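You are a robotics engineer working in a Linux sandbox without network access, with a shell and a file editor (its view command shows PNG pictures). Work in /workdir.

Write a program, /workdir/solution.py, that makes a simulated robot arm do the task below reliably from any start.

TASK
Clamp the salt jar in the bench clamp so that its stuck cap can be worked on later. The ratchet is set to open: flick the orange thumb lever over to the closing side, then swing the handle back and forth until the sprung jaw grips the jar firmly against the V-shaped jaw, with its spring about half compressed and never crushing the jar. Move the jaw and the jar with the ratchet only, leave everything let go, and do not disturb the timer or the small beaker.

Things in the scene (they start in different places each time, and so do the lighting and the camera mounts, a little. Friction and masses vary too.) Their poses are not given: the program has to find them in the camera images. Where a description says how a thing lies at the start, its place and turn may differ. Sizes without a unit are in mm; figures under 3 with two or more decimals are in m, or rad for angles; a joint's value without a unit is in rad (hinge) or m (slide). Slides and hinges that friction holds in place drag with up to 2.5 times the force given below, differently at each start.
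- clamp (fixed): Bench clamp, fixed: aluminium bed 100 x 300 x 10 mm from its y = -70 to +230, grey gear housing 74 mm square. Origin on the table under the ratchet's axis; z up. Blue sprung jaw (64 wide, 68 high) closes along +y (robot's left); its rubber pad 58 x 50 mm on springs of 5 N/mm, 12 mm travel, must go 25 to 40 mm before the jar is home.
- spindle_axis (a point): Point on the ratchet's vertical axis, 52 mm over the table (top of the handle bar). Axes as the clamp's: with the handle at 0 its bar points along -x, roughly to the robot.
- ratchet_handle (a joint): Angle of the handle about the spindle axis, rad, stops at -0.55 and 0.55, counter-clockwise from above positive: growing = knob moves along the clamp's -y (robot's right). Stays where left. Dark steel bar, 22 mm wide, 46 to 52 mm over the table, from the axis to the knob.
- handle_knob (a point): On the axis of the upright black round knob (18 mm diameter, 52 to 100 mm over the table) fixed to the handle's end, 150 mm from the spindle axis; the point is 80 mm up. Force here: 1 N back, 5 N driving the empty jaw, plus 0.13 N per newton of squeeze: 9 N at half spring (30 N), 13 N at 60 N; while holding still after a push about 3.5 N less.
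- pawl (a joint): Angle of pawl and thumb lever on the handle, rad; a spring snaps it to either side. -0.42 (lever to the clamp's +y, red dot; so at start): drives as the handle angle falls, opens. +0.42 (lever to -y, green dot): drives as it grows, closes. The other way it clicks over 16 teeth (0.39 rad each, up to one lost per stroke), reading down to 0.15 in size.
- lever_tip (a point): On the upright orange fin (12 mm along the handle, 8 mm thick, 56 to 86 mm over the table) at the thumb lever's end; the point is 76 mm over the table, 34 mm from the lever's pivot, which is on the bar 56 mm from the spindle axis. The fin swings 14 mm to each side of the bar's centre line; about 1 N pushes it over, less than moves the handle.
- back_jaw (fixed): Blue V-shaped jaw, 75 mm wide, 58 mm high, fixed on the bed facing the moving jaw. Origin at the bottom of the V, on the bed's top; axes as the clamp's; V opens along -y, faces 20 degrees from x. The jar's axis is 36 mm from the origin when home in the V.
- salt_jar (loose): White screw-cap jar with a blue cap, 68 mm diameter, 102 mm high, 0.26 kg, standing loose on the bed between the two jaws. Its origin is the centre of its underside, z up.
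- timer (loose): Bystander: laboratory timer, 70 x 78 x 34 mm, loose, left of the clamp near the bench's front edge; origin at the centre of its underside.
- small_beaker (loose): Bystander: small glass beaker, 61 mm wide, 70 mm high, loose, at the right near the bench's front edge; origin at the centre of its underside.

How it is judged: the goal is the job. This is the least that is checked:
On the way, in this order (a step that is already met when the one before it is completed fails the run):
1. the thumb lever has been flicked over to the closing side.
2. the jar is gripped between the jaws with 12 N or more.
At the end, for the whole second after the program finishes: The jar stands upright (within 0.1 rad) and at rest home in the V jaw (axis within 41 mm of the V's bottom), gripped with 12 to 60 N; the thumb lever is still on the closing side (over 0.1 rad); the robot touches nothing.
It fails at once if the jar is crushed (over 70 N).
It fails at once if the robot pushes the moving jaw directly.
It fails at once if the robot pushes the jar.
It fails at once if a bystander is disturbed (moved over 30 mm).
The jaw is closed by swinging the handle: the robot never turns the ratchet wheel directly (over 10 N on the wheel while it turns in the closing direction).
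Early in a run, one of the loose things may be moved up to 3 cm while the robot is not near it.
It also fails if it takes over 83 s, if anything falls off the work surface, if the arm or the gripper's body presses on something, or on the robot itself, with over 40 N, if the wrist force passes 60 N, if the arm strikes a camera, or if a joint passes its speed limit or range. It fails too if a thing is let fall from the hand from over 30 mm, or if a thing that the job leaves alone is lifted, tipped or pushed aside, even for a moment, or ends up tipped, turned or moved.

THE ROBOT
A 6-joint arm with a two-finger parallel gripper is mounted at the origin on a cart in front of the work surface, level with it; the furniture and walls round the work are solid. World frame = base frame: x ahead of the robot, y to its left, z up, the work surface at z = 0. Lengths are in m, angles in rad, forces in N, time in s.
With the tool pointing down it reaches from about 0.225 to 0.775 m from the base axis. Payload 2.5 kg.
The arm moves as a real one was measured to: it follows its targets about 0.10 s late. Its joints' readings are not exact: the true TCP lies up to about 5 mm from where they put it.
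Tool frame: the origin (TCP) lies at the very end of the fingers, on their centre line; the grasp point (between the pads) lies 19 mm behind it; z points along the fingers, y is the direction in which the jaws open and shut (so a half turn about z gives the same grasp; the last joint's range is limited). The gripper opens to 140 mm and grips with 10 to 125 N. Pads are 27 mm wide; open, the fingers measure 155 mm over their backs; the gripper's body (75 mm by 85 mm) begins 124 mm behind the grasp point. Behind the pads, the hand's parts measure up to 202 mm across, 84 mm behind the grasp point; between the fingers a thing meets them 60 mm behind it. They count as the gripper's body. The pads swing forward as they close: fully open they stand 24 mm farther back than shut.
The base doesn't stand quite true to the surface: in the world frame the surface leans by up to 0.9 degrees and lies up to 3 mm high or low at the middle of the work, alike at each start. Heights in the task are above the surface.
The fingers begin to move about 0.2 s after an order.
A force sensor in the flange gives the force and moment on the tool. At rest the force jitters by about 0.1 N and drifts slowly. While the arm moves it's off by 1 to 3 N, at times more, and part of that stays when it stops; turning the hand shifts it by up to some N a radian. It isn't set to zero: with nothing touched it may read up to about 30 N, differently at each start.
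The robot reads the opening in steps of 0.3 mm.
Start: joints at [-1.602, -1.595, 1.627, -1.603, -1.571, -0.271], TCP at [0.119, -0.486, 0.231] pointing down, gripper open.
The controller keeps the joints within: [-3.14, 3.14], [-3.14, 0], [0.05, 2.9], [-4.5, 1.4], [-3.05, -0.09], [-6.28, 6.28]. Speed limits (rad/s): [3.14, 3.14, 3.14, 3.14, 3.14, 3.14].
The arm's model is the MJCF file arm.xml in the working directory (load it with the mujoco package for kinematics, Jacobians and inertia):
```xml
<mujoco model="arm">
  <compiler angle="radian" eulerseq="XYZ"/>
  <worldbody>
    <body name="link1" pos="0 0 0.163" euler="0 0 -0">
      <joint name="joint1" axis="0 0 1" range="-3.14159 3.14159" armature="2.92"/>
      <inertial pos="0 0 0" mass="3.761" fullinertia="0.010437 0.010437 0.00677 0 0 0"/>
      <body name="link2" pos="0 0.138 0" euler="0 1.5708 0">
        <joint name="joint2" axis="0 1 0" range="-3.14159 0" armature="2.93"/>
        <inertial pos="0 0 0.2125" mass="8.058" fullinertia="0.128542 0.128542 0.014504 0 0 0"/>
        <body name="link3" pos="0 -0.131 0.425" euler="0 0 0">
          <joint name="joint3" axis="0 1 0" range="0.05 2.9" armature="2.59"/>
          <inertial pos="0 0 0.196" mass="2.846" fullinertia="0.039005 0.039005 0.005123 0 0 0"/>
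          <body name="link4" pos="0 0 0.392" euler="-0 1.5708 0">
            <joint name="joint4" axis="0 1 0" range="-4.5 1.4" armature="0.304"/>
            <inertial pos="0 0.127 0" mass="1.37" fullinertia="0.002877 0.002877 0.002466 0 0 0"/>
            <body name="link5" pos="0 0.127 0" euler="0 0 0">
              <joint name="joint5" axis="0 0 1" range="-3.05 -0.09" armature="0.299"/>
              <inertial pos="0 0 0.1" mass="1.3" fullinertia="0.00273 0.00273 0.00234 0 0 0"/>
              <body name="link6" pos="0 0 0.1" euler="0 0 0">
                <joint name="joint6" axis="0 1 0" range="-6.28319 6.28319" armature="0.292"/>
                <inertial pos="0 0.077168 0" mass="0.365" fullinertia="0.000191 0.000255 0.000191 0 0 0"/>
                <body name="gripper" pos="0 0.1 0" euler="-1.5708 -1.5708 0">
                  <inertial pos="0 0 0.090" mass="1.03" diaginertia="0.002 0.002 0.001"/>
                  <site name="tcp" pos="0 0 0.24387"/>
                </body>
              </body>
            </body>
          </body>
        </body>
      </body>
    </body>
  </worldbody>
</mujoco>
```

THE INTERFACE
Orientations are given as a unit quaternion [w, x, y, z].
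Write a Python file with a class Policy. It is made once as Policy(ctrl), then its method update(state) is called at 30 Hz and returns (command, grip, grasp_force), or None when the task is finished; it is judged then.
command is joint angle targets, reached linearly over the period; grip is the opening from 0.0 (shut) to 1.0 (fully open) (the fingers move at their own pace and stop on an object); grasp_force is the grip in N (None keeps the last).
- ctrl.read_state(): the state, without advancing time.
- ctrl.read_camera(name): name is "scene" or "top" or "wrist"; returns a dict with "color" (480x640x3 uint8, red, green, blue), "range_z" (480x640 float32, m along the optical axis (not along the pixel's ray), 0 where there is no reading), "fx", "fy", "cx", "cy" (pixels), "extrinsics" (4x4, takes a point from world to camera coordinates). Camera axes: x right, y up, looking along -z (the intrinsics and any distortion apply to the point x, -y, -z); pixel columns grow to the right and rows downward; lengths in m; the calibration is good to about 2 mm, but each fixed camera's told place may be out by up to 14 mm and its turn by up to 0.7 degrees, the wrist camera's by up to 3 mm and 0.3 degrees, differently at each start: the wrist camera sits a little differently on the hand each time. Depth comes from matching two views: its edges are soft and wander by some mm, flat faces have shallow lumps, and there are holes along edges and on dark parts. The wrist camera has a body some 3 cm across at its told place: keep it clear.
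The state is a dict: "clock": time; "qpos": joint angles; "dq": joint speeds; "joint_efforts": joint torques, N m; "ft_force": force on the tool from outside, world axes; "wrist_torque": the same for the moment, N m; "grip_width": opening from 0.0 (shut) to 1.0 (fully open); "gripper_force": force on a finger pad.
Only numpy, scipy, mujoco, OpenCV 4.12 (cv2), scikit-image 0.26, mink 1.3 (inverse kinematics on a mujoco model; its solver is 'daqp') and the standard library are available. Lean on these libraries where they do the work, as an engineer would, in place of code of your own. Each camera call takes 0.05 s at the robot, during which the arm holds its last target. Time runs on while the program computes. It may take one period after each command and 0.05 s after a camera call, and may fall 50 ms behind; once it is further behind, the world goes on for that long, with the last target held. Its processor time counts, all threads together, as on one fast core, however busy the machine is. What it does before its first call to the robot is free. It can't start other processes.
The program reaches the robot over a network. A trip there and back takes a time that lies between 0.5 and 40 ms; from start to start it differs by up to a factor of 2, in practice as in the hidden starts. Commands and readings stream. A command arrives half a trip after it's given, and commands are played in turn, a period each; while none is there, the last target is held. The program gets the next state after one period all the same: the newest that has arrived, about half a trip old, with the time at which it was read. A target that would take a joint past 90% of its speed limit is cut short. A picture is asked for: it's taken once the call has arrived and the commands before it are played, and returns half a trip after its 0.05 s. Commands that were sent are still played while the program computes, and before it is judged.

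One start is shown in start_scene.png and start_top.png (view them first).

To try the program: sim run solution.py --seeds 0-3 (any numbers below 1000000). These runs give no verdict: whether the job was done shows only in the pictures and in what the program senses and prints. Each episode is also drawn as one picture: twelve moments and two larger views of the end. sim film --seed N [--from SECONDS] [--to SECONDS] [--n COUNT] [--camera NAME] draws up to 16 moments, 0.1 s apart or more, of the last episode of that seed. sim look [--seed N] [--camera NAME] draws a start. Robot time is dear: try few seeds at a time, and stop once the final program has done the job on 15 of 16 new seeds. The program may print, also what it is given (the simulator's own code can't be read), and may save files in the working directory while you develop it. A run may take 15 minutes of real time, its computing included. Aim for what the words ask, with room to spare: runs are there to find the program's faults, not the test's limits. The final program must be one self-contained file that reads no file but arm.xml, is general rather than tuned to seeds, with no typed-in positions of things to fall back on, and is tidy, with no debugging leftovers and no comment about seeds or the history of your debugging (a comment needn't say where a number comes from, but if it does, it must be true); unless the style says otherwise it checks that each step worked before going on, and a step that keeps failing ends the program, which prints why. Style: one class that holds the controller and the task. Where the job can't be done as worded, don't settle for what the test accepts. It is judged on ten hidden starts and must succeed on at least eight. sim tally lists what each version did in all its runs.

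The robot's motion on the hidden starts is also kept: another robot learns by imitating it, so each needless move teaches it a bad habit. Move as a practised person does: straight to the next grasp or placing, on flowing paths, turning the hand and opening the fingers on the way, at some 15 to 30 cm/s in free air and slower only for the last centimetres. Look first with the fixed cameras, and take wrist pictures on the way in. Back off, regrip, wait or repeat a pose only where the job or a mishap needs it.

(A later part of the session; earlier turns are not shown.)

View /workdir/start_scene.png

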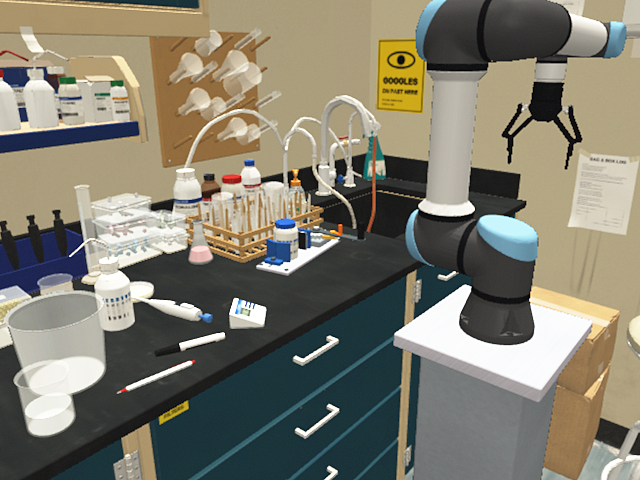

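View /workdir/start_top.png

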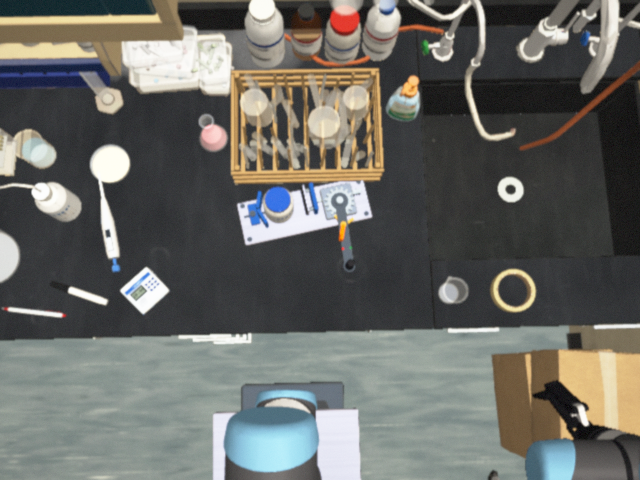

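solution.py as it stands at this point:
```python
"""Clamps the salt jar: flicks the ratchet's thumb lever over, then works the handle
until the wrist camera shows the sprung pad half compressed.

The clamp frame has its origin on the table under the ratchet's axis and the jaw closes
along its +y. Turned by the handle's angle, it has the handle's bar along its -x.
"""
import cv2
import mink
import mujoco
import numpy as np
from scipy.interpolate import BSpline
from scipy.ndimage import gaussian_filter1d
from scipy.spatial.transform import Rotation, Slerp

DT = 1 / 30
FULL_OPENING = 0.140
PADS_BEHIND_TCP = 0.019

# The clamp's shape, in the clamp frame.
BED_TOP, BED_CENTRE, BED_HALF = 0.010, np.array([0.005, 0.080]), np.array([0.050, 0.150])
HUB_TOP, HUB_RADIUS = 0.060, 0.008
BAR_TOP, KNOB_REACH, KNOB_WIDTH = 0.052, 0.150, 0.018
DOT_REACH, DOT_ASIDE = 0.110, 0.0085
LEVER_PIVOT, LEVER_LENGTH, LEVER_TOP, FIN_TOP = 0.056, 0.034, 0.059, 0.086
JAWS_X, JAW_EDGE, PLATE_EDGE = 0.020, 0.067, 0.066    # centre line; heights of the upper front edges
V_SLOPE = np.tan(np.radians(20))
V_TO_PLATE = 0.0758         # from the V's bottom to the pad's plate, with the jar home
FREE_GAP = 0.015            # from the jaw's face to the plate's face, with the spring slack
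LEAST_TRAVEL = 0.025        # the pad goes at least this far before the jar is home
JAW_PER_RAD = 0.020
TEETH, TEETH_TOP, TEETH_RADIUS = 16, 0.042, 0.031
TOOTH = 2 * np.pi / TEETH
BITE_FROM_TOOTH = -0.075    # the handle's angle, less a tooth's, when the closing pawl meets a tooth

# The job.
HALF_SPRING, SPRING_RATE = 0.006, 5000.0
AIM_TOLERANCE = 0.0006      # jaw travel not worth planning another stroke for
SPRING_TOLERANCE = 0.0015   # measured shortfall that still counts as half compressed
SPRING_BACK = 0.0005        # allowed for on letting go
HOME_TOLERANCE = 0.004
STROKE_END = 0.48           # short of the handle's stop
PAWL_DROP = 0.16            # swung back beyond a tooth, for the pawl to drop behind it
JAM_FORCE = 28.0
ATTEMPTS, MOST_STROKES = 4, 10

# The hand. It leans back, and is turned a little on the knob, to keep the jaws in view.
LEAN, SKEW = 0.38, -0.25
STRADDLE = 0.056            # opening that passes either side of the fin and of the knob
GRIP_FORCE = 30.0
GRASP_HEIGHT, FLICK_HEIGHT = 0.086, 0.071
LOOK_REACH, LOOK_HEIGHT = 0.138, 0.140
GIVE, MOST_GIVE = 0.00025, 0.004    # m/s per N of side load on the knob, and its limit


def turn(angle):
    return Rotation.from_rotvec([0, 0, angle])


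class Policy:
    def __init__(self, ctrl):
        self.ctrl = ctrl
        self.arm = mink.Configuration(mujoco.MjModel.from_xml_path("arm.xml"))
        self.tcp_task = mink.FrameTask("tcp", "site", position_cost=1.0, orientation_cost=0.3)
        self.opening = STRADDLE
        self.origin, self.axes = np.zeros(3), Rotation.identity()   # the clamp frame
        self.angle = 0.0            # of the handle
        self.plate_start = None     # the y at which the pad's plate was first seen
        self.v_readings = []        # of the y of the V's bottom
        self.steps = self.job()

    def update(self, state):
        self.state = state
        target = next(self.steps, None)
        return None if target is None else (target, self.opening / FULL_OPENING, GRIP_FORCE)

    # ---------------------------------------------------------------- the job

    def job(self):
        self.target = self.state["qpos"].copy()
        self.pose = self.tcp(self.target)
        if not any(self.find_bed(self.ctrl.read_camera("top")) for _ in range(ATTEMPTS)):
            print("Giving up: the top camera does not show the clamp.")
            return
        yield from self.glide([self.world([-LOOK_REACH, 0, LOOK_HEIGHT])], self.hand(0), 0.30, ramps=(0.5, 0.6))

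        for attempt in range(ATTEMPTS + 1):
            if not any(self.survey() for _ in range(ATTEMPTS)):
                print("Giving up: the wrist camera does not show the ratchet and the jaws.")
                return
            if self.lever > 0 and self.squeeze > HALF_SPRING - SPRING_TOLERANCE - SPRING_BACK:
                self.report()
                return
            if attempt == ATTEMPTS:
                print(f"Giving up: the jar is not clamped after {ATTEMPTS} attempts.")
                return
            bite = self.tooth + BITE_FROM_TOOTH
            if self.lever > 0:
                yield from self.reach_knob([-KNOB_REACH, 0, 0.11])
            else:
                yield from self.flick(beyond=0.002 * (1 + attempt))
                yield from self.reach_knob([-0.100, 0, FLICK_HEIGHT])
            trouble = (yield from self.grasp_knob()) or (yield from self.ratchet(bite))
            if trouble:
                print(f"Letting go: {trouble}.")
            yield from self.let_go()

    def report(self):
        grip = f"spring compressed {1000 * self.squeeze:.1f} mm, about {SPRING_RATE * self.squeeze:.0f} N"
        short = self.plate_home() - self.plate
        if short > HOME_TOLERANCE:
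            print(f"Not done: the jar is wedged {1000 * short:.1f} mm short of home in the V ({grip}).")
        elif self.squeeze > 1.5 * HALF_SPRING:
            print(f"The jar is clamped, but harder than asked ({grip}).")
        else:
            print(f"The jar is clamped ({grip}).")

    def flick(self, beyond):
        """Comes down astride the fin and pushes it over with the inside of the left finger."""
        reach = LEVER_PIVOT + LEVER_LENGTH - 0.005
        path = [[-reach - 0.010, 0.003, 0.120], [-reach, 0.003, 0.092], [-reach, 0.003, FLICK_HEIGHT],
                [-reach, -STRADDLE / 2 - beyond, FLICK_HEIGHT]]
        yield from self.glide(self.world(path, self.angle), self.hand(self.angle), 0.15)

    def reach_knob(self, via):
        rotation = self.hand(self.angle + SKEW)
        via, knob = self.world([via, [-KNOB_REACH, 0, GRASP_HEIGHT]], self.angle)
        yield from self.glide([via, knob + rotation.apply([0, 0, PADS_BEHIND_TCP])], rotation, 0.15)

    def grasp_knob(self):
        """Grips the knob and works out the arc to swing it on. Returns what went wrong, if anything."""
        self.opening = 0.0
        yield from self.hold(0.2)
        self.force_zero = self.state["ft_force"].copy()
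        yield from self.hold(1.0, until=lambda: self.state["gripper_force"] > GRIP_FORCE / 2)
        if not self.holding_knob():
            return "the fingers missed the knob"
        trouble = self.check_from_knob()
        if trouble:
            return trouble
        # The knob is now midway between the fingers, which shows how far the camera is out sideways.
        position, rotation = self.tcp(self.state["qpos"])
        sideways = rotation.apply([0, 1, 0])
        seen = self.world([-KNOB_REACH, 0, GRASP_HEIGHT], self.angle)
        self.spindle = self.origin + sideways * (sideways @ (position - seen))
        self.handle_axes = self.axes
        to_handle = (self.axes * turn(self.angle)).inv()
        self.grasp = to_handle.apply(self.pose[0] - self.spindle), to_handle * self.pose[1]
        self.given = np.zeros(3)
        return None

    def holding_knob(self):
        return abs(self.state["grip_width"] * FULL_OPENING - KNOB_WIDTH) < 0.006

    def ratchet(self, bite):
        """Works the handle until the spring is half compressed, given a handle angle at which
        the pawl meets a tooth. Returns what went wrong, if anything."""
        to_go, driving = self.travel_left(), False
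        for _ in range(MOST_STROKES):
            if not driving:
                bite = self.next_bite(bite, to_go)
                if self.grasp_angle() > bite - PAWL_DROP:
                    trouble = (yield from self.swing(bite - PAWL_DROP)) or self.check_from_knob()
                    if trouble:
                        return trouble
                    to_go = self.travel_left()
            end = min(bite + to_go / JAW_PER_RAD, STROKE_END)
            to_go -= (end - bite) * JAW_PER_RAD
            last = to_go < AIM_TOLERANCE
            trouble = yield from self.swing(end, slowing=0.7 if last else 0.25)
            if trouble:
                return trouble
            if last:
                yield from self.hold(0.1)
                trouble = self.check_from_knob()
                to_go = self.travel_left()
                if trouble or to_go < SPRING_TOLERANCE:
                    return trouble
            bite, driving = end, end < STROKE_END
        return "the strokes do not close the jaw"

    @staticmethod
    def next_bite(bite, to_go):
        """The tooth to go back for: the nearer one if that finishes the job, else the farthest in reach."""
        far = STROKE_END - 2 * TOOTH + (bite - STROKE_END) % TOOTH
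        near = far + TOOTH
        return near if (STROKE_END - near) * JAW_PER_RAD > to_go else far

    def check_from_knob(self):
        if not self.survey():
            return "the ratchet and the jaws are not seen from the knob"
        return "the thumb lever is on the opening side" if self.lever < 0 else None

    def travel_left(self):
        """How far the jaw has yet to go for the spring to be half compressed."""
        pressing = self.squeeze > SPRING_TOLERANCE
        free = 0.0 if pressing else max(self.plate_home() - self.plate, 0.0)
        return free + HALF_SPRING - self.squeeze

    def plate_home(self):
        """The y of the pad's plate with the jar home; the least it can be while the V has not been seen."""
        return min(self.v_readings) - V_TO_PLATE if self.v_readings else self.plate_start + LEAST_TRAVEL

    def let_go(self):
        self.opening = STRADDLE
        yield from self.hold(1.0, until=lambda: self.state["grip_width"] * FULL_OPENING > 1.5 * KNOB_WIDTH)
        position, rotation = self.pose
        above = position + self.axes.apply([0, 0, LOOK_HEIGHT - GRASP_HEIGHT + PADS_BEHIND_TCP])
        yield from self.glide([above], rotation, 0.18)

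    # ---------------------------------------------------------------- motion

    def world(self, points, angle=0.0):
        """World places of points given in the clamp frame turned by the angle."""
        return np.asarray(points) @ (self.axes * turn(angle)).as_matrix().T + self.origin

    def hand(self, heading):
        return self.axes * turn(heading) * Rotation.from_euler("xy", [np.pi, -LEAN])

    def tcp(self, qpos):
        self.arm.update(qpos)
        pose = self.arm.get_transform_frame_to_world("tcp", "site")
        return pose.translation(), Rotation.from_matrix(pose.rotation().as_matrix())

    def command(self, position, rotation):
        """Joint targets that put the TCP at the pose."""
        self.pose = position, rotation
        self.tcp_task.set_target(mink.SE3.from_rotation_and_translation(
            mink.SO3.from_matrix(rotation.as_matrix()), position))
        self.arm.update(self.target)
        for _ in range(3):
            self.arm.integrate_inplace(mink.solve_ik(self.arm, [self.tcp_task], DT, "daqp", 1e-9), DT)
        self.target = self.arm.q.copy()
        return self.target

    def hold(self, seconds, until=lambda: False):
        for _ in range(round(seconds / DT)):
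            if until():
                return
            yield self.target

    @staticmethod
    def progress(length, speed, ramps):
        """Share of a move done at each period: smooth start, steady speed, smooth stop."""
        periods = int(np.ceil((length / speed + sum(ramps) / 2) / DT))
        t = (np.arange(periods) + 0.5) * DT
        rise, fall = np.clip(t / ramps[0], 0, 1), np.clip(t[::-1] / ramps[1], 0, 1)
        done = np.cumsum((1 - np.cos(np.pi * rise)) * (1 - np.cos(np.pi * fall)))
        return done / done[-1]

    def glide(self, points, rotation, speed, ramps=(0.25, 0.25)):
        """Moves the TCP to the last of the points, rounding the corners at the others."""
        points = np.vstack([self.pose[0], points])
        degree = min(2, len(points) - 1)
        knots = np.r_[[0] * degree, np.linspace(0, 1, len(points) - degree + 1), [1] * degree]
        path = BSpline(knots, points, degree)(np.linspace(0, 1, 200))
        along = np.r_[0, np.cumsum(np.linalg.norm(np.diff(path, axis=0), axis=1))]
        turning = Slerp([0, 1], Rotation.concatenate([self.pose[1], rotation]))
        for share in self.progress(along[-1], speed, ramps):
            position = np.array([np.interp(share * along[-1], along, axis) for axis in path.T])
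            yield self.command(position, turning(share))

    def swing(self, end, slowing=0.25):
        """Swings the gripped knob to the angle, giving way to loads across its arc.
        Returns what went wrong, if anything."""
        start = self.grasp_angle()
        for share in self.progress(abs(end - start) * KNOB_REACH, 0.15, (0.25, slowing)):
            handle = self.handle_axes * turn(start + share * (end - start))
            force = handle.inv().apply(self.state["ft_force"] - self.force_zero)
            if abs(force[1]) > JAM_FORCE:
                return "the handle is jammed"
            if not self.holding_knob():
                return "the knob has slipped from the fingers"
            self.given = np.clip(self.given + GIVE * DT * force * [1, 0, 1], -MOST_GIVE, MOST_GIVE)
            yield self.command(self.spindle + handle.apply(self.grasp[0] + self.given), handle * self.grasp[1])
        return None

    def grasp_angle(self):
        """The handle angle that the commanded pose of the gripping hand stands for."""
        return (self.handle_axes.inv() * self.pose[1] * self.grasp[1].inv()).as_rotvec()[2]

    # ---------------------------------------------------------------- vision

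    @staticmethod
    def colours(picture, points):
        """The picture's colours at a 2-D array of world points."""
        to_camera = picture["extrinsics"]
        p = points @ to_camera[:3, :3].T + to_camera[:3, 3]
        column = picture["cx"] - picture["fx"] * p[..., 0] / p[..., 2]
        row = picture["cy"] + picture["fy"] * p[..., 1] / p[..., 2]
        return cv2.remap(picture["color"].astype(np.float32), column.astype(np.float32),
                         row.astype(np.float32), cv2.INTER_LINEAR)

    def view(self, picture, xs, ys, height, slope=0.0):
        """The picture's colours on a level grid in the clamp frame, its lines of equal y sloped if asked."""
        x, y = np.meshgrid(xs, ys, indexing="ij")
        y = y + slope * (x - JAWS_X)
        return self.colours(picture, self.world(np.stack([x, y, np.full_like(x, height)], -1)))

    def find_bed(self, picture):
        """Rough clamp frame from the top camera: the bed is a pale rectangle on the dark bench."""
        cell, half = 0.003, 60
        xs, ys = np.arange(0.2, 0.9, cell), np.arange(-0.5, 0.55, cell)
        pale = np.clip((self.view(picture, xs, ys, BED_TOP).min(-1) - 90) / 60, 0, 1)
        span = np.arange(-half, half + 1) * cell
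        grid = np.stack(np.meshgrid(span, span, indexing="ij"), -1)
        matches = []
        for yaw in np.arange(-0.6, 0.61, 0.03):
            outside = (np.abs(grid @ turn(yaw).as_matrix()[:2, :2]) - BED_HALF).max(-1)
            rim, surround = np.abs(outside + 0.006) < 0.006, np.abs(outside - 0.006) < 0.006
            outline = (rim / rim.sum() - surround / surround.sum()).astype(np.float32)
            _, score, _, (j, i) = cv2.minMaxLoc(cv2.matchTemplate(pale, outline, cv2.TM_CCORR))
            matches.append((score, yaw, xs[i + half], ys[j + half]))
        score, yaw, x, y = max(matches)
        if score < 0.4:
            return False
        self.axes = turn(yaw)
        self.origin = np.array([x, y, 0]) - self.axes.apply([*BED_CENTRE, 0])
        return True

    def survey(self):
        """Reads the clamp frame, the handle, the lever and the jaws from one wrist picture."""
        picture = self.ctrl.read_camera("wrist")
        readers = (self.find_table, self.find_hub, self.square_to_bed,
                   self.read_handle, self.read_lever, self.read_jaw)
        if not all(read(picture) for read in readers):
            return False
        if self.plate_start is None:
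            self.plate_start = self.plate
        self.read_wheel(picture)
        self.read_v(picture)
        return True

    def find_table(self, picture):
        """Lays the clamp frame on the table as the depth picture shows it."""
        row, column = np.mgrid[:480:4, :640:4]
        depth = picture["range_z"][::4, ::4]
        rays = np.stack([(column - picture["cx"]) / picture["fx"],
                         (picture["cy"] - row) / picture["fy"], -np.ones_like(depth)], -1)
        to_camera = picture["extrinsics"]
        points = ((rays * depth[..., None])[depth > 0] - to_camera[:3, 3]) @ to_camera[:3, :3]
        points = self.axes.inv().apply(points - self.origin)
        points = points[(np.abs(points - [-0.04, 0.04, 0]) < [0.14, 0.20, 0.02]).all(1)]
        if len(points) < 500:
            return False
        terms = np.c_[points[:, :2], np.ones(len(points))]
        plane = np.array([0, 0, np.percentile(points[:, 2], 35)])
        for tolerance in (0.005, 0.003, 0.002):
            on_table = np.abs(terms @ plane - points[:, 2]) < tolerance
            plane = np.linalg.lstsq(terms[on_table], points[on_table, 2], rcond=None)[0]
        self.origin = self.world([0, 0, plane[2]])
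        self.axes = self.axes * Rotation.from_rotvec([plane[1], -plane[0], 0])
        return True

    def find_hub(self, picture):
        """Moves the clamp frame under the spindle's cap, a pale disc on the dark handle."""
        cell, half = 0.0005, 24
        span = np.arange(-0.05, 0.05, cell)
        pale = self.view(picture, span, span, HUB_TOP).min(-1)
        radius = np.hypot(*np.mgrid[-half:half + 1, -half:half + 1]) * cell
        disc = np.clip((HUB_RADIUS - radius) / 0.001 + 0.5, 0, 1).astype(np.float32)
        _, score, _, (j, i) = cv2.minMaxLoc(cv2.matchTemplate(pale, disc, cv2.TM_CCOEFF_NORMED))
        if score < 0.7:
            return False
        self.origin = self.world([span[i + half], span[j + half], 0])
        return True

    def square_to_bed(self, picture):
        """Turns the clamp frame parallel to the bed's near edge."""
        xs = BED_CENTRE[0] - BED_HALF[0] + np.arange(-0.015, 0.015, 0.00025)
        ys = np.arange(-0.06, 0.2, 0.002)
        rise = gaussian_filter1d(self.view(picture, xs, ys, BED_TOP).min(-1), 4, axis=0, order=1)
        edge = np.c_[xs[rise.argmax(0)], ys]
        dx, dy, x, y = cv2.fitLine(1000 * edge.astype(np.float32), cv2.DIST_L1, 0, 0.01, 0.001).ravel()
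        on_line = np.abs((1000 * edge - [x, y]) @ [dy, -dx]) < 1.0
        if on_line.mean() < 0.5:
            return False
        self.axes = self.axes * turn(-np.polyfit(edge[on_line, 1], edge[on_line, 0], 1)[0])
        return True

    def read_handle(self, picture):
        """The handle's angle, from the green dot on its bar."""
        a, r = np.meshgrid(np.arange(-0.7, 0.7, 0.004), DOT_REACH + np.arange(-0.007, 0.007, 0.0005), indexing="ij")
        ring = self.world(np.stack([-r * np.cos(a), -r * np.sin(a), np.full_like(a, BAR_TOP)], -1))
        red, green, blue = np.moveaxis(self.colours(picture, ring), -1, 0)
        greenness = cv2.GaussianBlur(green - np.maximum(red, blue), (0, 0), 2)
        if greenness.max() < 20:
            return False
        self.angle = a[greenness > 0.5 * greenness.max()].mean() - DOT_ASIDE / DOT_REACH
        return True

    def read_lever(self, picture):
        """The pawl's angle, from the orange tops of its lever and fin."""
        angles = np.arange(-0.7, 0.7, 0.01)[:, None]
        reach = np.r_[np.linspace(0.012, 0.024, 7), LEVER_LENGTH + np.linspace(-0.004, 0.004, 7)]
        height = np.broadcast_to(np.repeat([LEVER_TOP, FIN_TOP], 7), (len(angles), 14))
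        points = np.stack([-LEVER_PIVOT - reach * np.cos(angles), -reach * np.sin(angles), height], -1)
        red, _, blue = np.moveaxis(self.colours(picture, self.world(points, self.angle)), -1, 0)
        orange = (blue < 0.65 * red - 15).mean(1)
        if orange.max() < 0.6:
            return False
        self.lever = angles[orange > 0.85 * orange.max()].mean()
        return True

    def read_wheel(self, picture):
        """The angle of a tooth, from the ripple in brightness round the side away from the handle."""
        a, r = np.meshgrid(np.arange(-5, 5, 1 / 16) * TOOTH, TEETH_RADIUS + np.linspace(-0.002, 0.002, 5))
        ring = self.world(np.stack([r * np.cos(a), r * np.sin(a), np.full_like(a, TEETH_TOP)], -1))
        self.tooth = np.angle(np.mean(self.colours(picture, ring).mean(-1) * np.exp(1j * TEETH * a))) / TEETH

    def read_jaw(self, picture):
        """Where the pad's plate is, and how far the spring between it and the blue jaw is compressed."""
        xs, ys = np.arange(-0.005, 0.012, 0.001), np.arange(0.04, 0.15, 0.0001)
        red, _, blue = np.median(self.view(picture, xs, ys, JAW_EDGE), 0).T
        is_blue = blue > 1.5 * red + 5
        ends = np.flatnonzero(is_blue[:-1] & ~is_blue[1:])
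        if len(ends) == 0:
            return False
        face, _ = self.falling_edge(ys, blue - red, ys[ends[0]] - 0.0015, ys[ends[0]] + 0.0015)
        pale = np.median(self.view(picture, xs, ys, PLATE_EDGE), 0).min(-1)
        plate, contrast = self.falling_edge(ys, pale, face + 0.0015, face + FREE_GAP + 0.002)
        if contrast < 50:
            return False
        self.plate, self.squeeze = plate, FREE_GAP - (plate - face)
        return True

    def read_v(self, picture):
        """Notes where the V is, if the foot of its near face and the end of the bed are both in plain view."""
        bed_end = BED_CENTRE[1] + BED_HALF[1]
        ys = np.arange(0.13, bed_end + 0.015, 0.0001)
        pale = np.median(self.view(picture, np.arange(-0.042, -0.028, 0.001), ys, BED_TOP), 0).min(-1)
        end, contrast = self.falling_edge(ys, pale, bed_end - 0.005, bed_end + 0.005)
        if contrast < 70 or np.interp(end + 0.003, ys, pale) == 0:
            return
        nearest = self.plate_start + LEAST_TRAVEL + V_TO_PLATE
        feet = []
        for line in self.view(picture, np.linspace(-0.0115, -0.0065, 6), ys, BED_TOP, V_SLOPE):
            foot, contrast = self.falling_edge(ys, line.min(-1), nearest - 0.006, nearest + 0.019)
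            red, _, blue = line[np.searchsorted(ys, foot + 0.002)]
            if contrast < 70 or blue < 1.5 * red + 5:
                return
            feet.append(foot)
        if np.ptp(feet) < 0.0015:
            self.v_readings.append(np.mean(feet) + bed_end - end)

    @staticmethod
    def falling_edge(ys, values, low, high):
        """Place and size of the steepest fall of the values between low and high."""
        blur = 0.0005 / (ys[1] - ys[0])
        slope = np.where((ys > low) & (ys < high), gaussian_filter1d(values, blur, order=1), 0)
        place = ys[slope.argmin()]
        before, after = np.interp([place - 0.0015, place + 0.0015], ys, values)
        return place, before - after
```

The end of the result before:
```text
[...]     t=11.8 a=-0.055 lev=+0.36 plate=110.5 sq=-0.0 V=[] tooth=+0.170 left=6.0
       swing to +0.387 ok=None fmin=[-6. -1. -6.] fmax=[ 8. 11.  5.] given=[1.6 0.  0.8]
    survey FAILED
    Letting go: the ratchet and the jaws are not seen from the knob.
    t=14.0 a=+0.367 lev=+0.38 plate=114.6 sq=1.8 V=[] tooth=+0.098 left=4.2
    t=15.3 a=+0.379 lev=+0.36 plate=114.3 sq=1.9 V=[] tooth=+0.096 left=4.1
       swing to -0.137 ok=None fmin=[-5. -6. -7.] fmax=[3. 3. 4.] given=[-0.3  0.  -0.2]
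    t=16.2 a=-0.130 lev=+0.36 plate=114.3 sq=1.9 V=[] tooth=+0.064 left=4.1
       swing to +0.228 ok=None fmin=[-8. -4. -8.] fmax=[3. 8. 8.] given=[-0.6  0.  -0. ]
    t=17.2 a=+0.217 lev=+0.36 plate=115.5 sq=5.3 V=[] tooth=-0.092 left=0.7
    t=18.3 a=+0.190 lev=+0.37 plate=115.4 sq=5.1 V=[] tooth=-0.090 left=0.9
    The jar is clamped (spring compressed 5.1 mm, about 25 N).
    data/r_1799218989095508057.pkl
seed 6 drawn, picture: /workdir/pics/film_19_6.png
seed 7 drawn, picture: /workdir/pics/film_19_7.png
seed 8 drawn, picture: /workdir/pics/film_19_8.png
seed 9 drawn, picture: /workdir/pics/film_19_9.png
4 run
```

```bash
cd /workdir; cat > /tmp/v.py <<'E'
import glob,pickle,numpy as np,cv2,sys
sys.path.insert(0,'.')
from solution import *
class C:
    def read_camera(s,n): return s.p
pics,log=pickle.load(open('data/r_1799218989095508057.pkl','rb'));row=[];raw=[]
for k in (0,2,6,-1):
    tag,p,o,q,t=pics[k];c=C();c.p=p;P=Policy(c);P.origin=o.copy();P.axes=Rotation.from_quat(q);P.plate_start=.0755
    print([r(p) for r in (P.find_table,P.find_hub,P.square_to_bed,P.read_handle,P.read_lever,P.read_jaw)])
    ys=np.arange(0.13,.245,.0001)
    pale = np.median(P.view(p, np.arange(-0.042, -0.028, 0.001), ys, BED_TOP), 0).min(-1)
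    print(k,np.round(P.falling_edge(ys,pale,.225,.235),4),[tuple(np.round(P.falling_edge(ys,l.min(-1),.17,.195),4).tolist()) for l in P.view(p,np.linspace(-.0115,-.0065,6),ys,BED_TOP,V_SLOPE)])
    s=.0003;im=P.view(p,np.arange(.07,-.05,-s),np.arange(.24,.09,-s),.01)[...,::-1].astype('u1').copy()[:400,:500]
    for x in np.arange(.07,-.05,-.01):
        for y in np.arange(.24,.09,-.01): cv2.circle(im,(int((.24-y)/s),int((.07-x)/s)),3 if abs(x)<1e-6 or abs(y-.2)<1e-6 else 1,(0,0,255),-1)
    row.append(im);raw.append(cv2.resize(p['color'][:300,:375,::-1],(500,400)))
    print(P.view(p,np.array([-.009]),np.array([.195]),.01,V_SLOPE))
cv2.imwrite('/tmp/a.png',cv2.vconcat([cv2.hconcat(row),cv2.hconcat(raw)]))
E
python3 /tmp/v.py
```

View /tmp/a.png

```text
[True, True, True, True, True, True]
0 [  0.2298 132.3135] [(0.1913, 135.0078), (0.1912, 140.0), (0.1911, 136.2402), (0.1914, 130.7539), (0.1912, 137.3574), (0.1911, 140.9492)]
[[[ 79.8125   89.      111.33984]]]
[True, True, True, True, True, True]
2 [  0.2295 146.7734] [(0.1904, 146.6787), (0.1904, 144.793), (0.1904, 144.8945), (0.1904, 146.0625), (0.1904, 146.3906), (0.1904, 146.1211)]
[[[65.125   75.      96.28906]]]
[True, True, True, True, True, False]
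6 [0.13  0.125] [(0.1925, 132.7188), (0.1924, 135.625), (0.1923, 136.1641), (0.1923, 136.9453), (0.1924, 131.9531), (0.1924, 106.2168)]
[[[ 73.  81. 101.]]]
[True, True, True, True, True, True]
-1 [  0.2297 132.5391] [(0.1916, 132.8701), (0.1917, 134.6865), (0.1916, 139.5762), (0.1916, 133.291), (0.1917, 134.4941), (0.1916, 140.5723)]
[[[ 74.756836  82.993164 104.54492 ]]]
```

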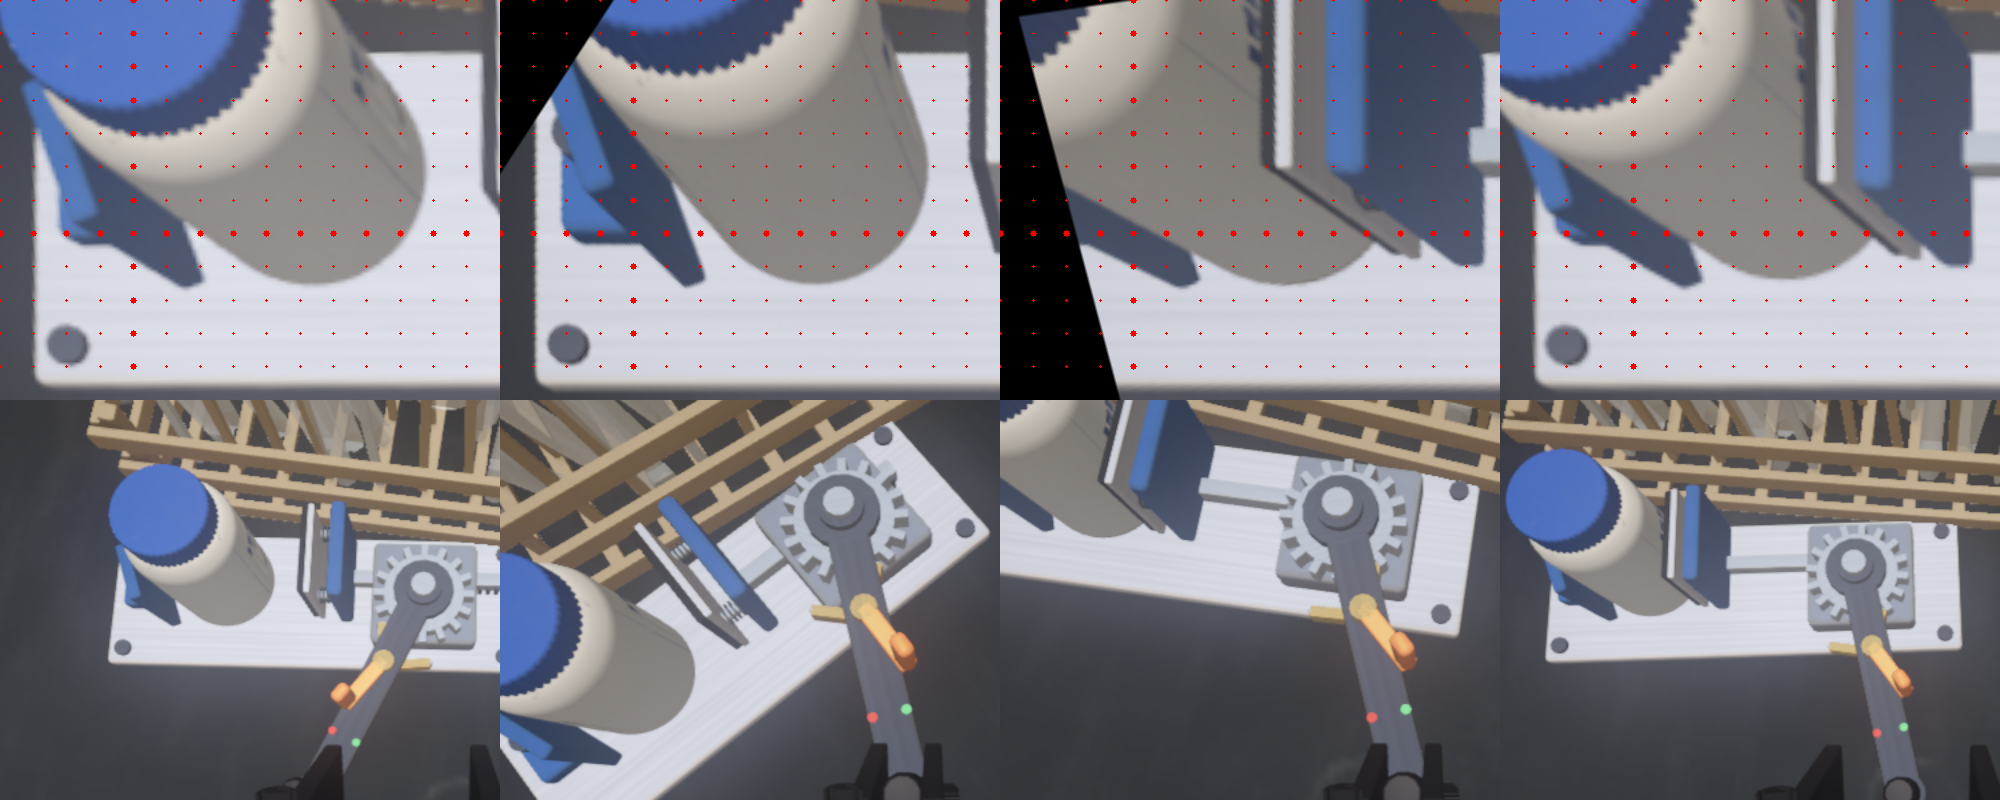

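```bash
cd /workdir; python3 - <<'E'
s=open('solution.py').read()
def rep(a,b):
    global s
    assert a in s,a
    s=s.replace(a,b)
rep('''        is_blue = blue > 1.5 * red + 5
        ends = np.flatnonzero(is_blue[:-1] & ~is_blue[1:])
        if len(ends) == 0:
            return False
        face, _ = self.falling_edge(ys, blue - red, ys[ends[0]] - 0.0015, ys[ends[0]] + 0.0015)
''','''        blueness = blue - red
        on_jaw = ys[np.argmax(blueness > 0.75 * blueness.max())]
        past_jaw = ys[np.argmax((ys > on_jaw) & (blueness < 0.35 * blueness.max()))]
        face, face_contrast = self.falling_edge(ys, blueness, past_jaw - 0.002, past_jaw + 0.001)
''')
rep('''        if contrast < 50:
''','''        if face_contrast < 20 or contrast < LEAST_CONTRAST:
''')
rep('''        feet = []
        for line in self.view(picture, np.linspace(-0.0115, -0.0065, 6), ys, BED_TOP, V_SLOPE):
            foot, contrast = self.falling_edge(ys, line.min(-1), nearest - 0.006, nearest + 0.019)
            red, _, blue = line[np.searchsorted(ys, foot + 0.002)]
            if contrast < 70 or blue < 1.5 * red + 5:
                return
            feet.append(foot)
        if np.ptp(feet) < 0.0015:
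''','''        lines = self.view(picture, np.linspace(-0.0115, -0.0065, 6), ys, BED_TOP, V_SLOPE).min(-1)
        feet, falls = np.transpose([self.falling_edge(ys, line, nearest - 0.006, nearest + 0.019) for line in lines])
        if falls.min() > 0.6 * contrast and np.ptp(feet) < 0.0015:
''')
rep("if contrast < 70 or np.interp","if contrast < LEAST_CONTRAST or np.interp")
rep('''        orange = (blue < 0.65 * red - 15).mean(1)
        if orange.max() < 0.6:''','''        warmth = red - blue
        orange = (warmth > (warmth.max() + np.median(warmth)) / 2).mean(1)
        if np.ptp(warmth) < 40 or orange.max() < 0.6:''')
rep("greenness.max() < 20","greenness.max() < 12")
rep('''        greenness = cv2.GaussianBlur(green - np.maximum(red, blue), (0, 0), 2)
''','''        greenness = cv2.GaussianBlur(green - (red + blue) / 2, (0, 0), 2)
        greenness -= np.median(greenness)
''')
rep("greenness.max() < 12","greenness.max() < 20")
rep('''        pale = np.clip((self.view(picture, xs, ys, BED_TOP).min(-1) - 90) / 60, 0, 1)
''','''        pale = self.view(picture, xs, ys, BED_TOP).min(-1)
        bench, white = np.percentile(pale, [40, 99])
        pale = np.clip((pale - bench) / (white - bench), 0.25, 0.65) / 0.4
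''')
rep('''*BED_CENTRE, 0])
        return True
''','''*BED_CENTRE, 0])
        angles = np.arange(-0.65, 0.65, 0.02)
        red, _, blue = self.around(picture, angles, LEVER_PIVOT + np.linspace(0, 0.02, 9), LEVER_TOP)
        self.angle = angles[np.argmax((red - blue).mean(1))]
        return True
''')
rep('''"""Rough clamp frame from the top camera: the bed is a pale rectangle on the dark bench."""''','''"""Rough clamp frame and handle angle from the top camera: the bed is a pale rectangle
        on the dark bench, and the handle lies under the orange lever."""''')
rep('''    def find_bed(''','''    def around(self, picture, angles, radii, height):
        """Red, green and blue on a polar grid about the spindle, its angles counted as the handle's."""
        a, r = np.meshgrid(angles, radii, indexing="ij")
        points = np.stack([-r * np.cos(a), -r * np.sin(a), np.full_like(a, height)], -1)
        return np.moveaxis(self.colours(picture, self.world(points)), -1, 0)

    def find_bed(''')
a=s.index("        a, r = np.meshgrid(np.arange(-0.7");b=s.index("        greenness = cv2")
s=s[:a]+'''        angles = np.arange(-0.7, 0.7, 0.004)
        red, green, blue = self.around(picture, angles, DOT_REACH + np.arange(-0.007, 0.007, 0.0005), BAR_TOP)
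'''+s[b:]
rep("self.angle = a[greenness > 0.5 * greenness.max()].mean() - DOT_ASIDE / DOT_REACH","on_dot = (greenness > 0.5 * greenness.max()).sum(1)\n        self.angle = np.average(angles, weights=on_dot) - DOT_ASIDE / DOT_REACH")
a=s.index("        a, r = np.meshgrid(np.arange(-5");b=s.index("    def read_jaw")
s=s[:a]+'''        angles = np.pi + np.arange(-5, 5, 1 / 16) * TOOTH
        grey = self.around(picture, angles, TEETH_RADIUS + np.linspace(-0.002, 0.002, 5), TEETH_TOP).mean((0, 2))
        self.tooth = np.angle(grey @ np.exp(1j * TEETH * angles)) / TEETH

'''+s[b:]
rep('''        yield from self.glide([self.world([-LOOK_REACH, 0, LOOK_HEIGHT])], self.hand(0), 0.30, ramps=(0.5, 0.6))
''','''        above_handle = self.world([-LOOK_REACH, 0, LOOK_HEIGHT], self.angle)
        yield from self.glide([above_handle], self.hand(self.angle / 2), 0.30, ramps=(0.5, 0.6))
''')
rep("if not any(self.survey() for _ in range(ATTEMPTS)):","if not (yield from self.look()):")
rep('''    def report(self''','''    def look(self):
        """Surveys the clamp from above, drawing back for a wider view if need be. False if that fails."""
        for _ in range(ATTEMPTS - 1):
            if self.survey():
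                return True
            yield from self.glide([self.pose[0] + self.axes.apply([-0.01, 0, 0.02])], self.pose[1], 0.15)
        return self.survey()

    def report(self''')
rep('''        if not self.survey():
            return "the ratchet and''','''        if not (self.survey() or self.survey()):
            return "the ratchet and''')
rep('''        if not all(read(picture) for read in readers):
''','''        frame = self.origin, self.axes
        if not all(read(picture) for read in readers):
            self.origin, self.axes = frame
''')
rep("ATTEMPTS, MOST_STROKES = 4, 10\n","ATTEMPTS, MOST_STROKES = 4, 10\nLEAST_CONTRAST = 40         # grey levels across an edge that is to be trusted\n")
open('solution.py','w').write(s)
E
cat > /tmp/stress.py <<'E'
import glob,pickle,numpy as np,cv2,sys
sys.path.insert(0,'.')
from solution import *
class C:
    def read_camera(s,n): return s.p
rng=np.random.default_rng(0)
def mod(p,k):
    im=p['color'].astype('f4')
    if k==1: im*=.6
    if k==2: im*=1.3
    if k==3: im=im*.75+cv2.GaussianBlur(im,(0,0),25)*.35
    if k==4: im*=[1.1,1,.85]
    if k==5: im*=[.87,1,1.12]
    if k==6: im=cv2.GaussianBlur(im,(0,0),1.0)+rng.normal(0,5,im.shape)
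    if k==7: im=im*.7+im.mean(-1,keepdims=True)*.3
    return {**p,'color':np.clip(im,0,255).astype('u1')}
def sv(p,o,q):
    c=C();c.p=p;P=Policy(c);P.origin=o.copy();P.axes=Rotation.from_quat(q);P.plate_start=.0755
    if not P.survey(): return [r(p) for r in (P.find_table,P.find_hub,P.square_to_bed,P.read_handle,P.read_lever,P.read_jaw)]
    return np.array([P.angle,P.lever,P.plate*1e3,P.squeeze*1e3,P.v_readings[0]*1e3 if P.v_readings else np.nan,P.tooth])
D={k:[] for k in range(1,8)}
for f in sorted(glob.glob('data/r_*'))[int(sys.argv[1]):]:
    pics,log=pickle.load(open(f,'rb'));o_=[]
    for i,(tag,p,o,q,t) in enumerate(pics):
        b=sv(p,o,q)
        if isinstance(b,list): print('BASE FAIL',f,i,b);continue
        o_.append(f"{b[1]:+.2f}/{b[3]:.1f}/{b[4]:.1f}")
        for k in D:
            r=sv(mod(p,k),o,q)
            if isinstance(r,list): print('fail',f,i,k,r)
            else: D[k].append(np.r_[r-b,np.isnan(r[4])!=np.isnan(b[4])])
    print(*o_)
for k in D: print(k,np.round(np.nanmax(np.abs(D[k]),0),3),np.sum(np.array(D[k])[:,-1]))
for f in sorted(glob.glob('data/p0*')):
    p=pickle.load(open(f,'rb'))['top'];r=[]
    for k in range(8):
        P=Policy(None);ok=P.find_bed(mod(p,k));r.append(f"{int(ok)}:{P.origin[0]:.3f},{P.origin[1]:.3f},{P.angle:+.2f}")
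    print(*r)
E
python3 /tmp/stress.py 0
```

```text
-0.30/-0.1/183.9 +0.19/0.1/nan +0.21/0.1/183.8 +0.20/0.1/183.8 +0.37/-0.0/nan +0.19/2.2/nan +0.37/5.5/nan +0.38/5.4/184.9
-0.15/-0.1/187.7 +0.18/-0.0/nan +0.19/0.1/187.1 +0.19/-0.0/187.3 +0.37/-0.0/nan +0.19/-0.0/nan +0.37/4.9/nan +0.37/5.8/nan +0.38/5.7/188.6
-0.16/-0.0/184.8 +0.18/0.1/nan +0.35/0.2/184.0 +0.35/0.2/184.0 +0.37/2.1/nan +0.38/5.5/nan +0.39/5.3/185.2
-0.32/-0.0/178.2 +0.18/-0.1/nan +0.18/-0.0/177.3 +0.33/-0.1/177.4 +0.34/0.7/nan +0.37/5.5/nan +0.38/5.4/178.9
-0.15/-0.2/180.8 +0.18/-0.1/nan +0.33/-0.1/180.4 +0.33/-0.1/180.4 +0.37/4.8/nan +0.36/4.8/nan +0.37/5.8/nan +0.38/5.6/181.4
-0.19/-0.0/189.1 +0.18/0.1/nan +0.36/0.2/188.4 +0.37/0.1/188.4 +0.37/0.1/188.4 +0.37/6.7/nan +0.39/6.4/189.4
-0.13/0.1/187.6 +0.18/0.1/186.9 +0.37/-0.0/186.9 +0.37/-0.0/186.9 +0.37/6.4/nan +0.39/6.1/188.4
-0.09/-0.2/183.8 +0.27/-0.1/183.3 +0.36/-0.0/183.1 +0.36/-0.1/183.1 +0.37/5.3/nan +0.38/5.2/184.3
-0.32/-0.0/191.2 +0.35/-0.1/190.9 +0.35/-0.0/190.5 +0.35/-0.0/190.3 +0.37/3.2/nan +0.37/5.8/nan +0.38/5.7/191.5
-0.14/-0.2/191.4 +0.18/0.1/190.9 +0.36/-0.0/190.9 +0.36/-0.1/nan +0.36/-0.0/nan +0.36/-0.0/nan +0.36/1.9/nan +0.38/1.8/192.1 +0.37/1.9/nan +0.36/1.9/nan +0.36/5.3/nan +0.38/5.1/191.9
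1 [0.001 0.005 0.1   0.1   0.117 0.    0.   ] 0.0
2 [0.002 0.092 0.1   0.2   0.117 0.013 0.   ] 0.0
3 [0.005 0.01  0.5   0.2   0.15  0.383 0.   ] 0.0
4 [0.004 0.037 0.6   0.3   0.5   0.368 1.   ] 1.0
5 [5.00e-03 1.00e-02 5.00e-01 9.10e+00 3.17e-01 9.00e-03 0.00e+00] 0.0
6 [0.005 0.013 0.5   0.4   0.2   0.015 0.   ] 0.0
7 [0.001 0.005 0.1   0.1   0.133 0.005 0.   ] 0.0
Traceback (most recent call last):
  File "/tmp/stress.py", line 37, in <module>
    P=Policy(None);ok=P.find_bed(mod(p,k));r.append(f"{int(ok)}:{P.origin[0]:.3f},{P.origin[1]:.3f},{P.angle:+.2f}")
                      ~~~~~~~~~~^^^^^^^^^^
  File "/workdir/solution.py", line 330, in find_bed
    _, score, _, (j, i) = cv2.minMaxLoc(cv2.matchTemplate(pale, outline, cv2.TM_CCORR))
                                        ~~~~~~~~~~~~~~~~~^^^^^^^^^^^^^^^^^^^^^^^^^^^^^
cv2.error: OpenCV(4.12.0) /io/opencv/modules/imgproc/src/templmatch.cpp:1168: error: (-215:Assertion failed) (depth == CV_8U || depth == CV_32F) && type == _templ.type() && _img.dims() <= 2 in function 'matchTemplate'
```

```bash
cd /workdir; python3 - <<'E'
s=open('solution.py').read()
def rep(a,b):
    global s
    assert a in s,a
    s=s.replace(a,b)
rep("        blueness = blue - red\n","""        bed = np.median(self.view(picture, np.arange(-0.04, -0.03, 0.002), ys[::20], BED_TOP), (0, 1))
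        blueness = blue - red * bed[2] / bed[0]     # the bed shows the light's own tint
""")
rep("pale = np.clip((pale - bench) / (white - bench), 0.25, 0.65) / 0.4","pale = np.interp((pale - bench) / (white - bench), [0.25, 0.65], [0, 1]).astype(np.float32)")
open('solution.py','w').write(s)
E
python3 /tmp/stress.py 0 | tail -14
```

```text
-0.14/-0.2/191.4 +0.18/0.1/190.9 +0.36/-0.0/190.9 +0.36/-0.1/nan +0.36/-0.0/nan +0.36/-0.0/nan +0.36/1.9/nan +0.38/1.8/192.1 +0.37/1.9/nan +0.36/1.9/nan +0.36/5.3/nan +0.38/5.1/191.9
1 [0.001 0.005 0.1   0.1   0.117 0.    0.   ] 0.0
2 [0.002 0.092 0.1   0.2   0.117 0.013 0.   ] 0.0
3 [0.005 0.01  0.5   0.2   0.15  0.383 0.   ] 0.0
4 [0.004 0.037 0.6   0.2   0.5   0.368 1.   ] 1.0
5 [0.005 0.01  0.5   0.1   0.317 0.009 0.   ] 0.0
6 [0.005 0.013 0.5   0.4   0.2   0.015 0.   ] 0.0
7 [0.001 0.005 0.1   0.1   0.133 0.005 0.   ] 0.0
1:0.597,-0.104,-0.13 1:0.597,-0.104,-0.13 1:0.597,-0.104,-0.13 1:0.597,-0.104,-0.13 1:0.597,-0.104,-0.13 1:0.597,-0.104,-0.13 1:0.597,-0.104,-0.13 1:0.597,-0.104,-0.13
1:0.560,-0.096,-0.11 1:0.560,-0.096,-0.11 1:0.560,-0.096,-0.13 1:0.560,-0.096,-0.11 1:0.560,-0.096,-0.13 1:0.560,-0.096,-0.11 1:0.560,-0.096,-0.11 1:0.560,-0.096,-0.11
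1:0.570,0.080,-0.25 1:0.570,0.080,-0.25 1:0.570,0.080,-0.25 1:0.570,0.080,-0.25 1:0.570,0.080,-0.25 1:0.570,0.080,-0.25 1:0.570,0.080,-0.25 1:0.570,0.080,-0.25
1:0.605,-0.094,-0.07 1:0.605,-0.094,-0.07 1:0.605,-0.094,-0.07 1:0.605,-0.094,-0.07 1:0.605,-0.091,-0.03 1:0.605,-0.094,-0.07 1:0.605,-0.091,-0.03 1:0.605,-0.094,-0.07
1:0.600,-0.007,+0.17 1:0.600,-0.007,+0.17 1:0.600,-0.007,+0.17 1:0.600,-0.007,+0.17 1:0.600,-0.007,+0.17 1:0.600,-0.007,+0.17 1:0.600,-0.007,+0.19 1:0.600,-0.007,+0.17
1:0.521,-0.165,-0.07 1:0.521,-0.165,-0.09 1:0.521,-0.165,-0.07 1:0.521,-0.165,-0.09 1:0.521,-0.165,-0.07 1:0.521,-0.165,-0.07 1:0.521,-0.165,-0.09 1:0.521,-0.165,-0.09
```

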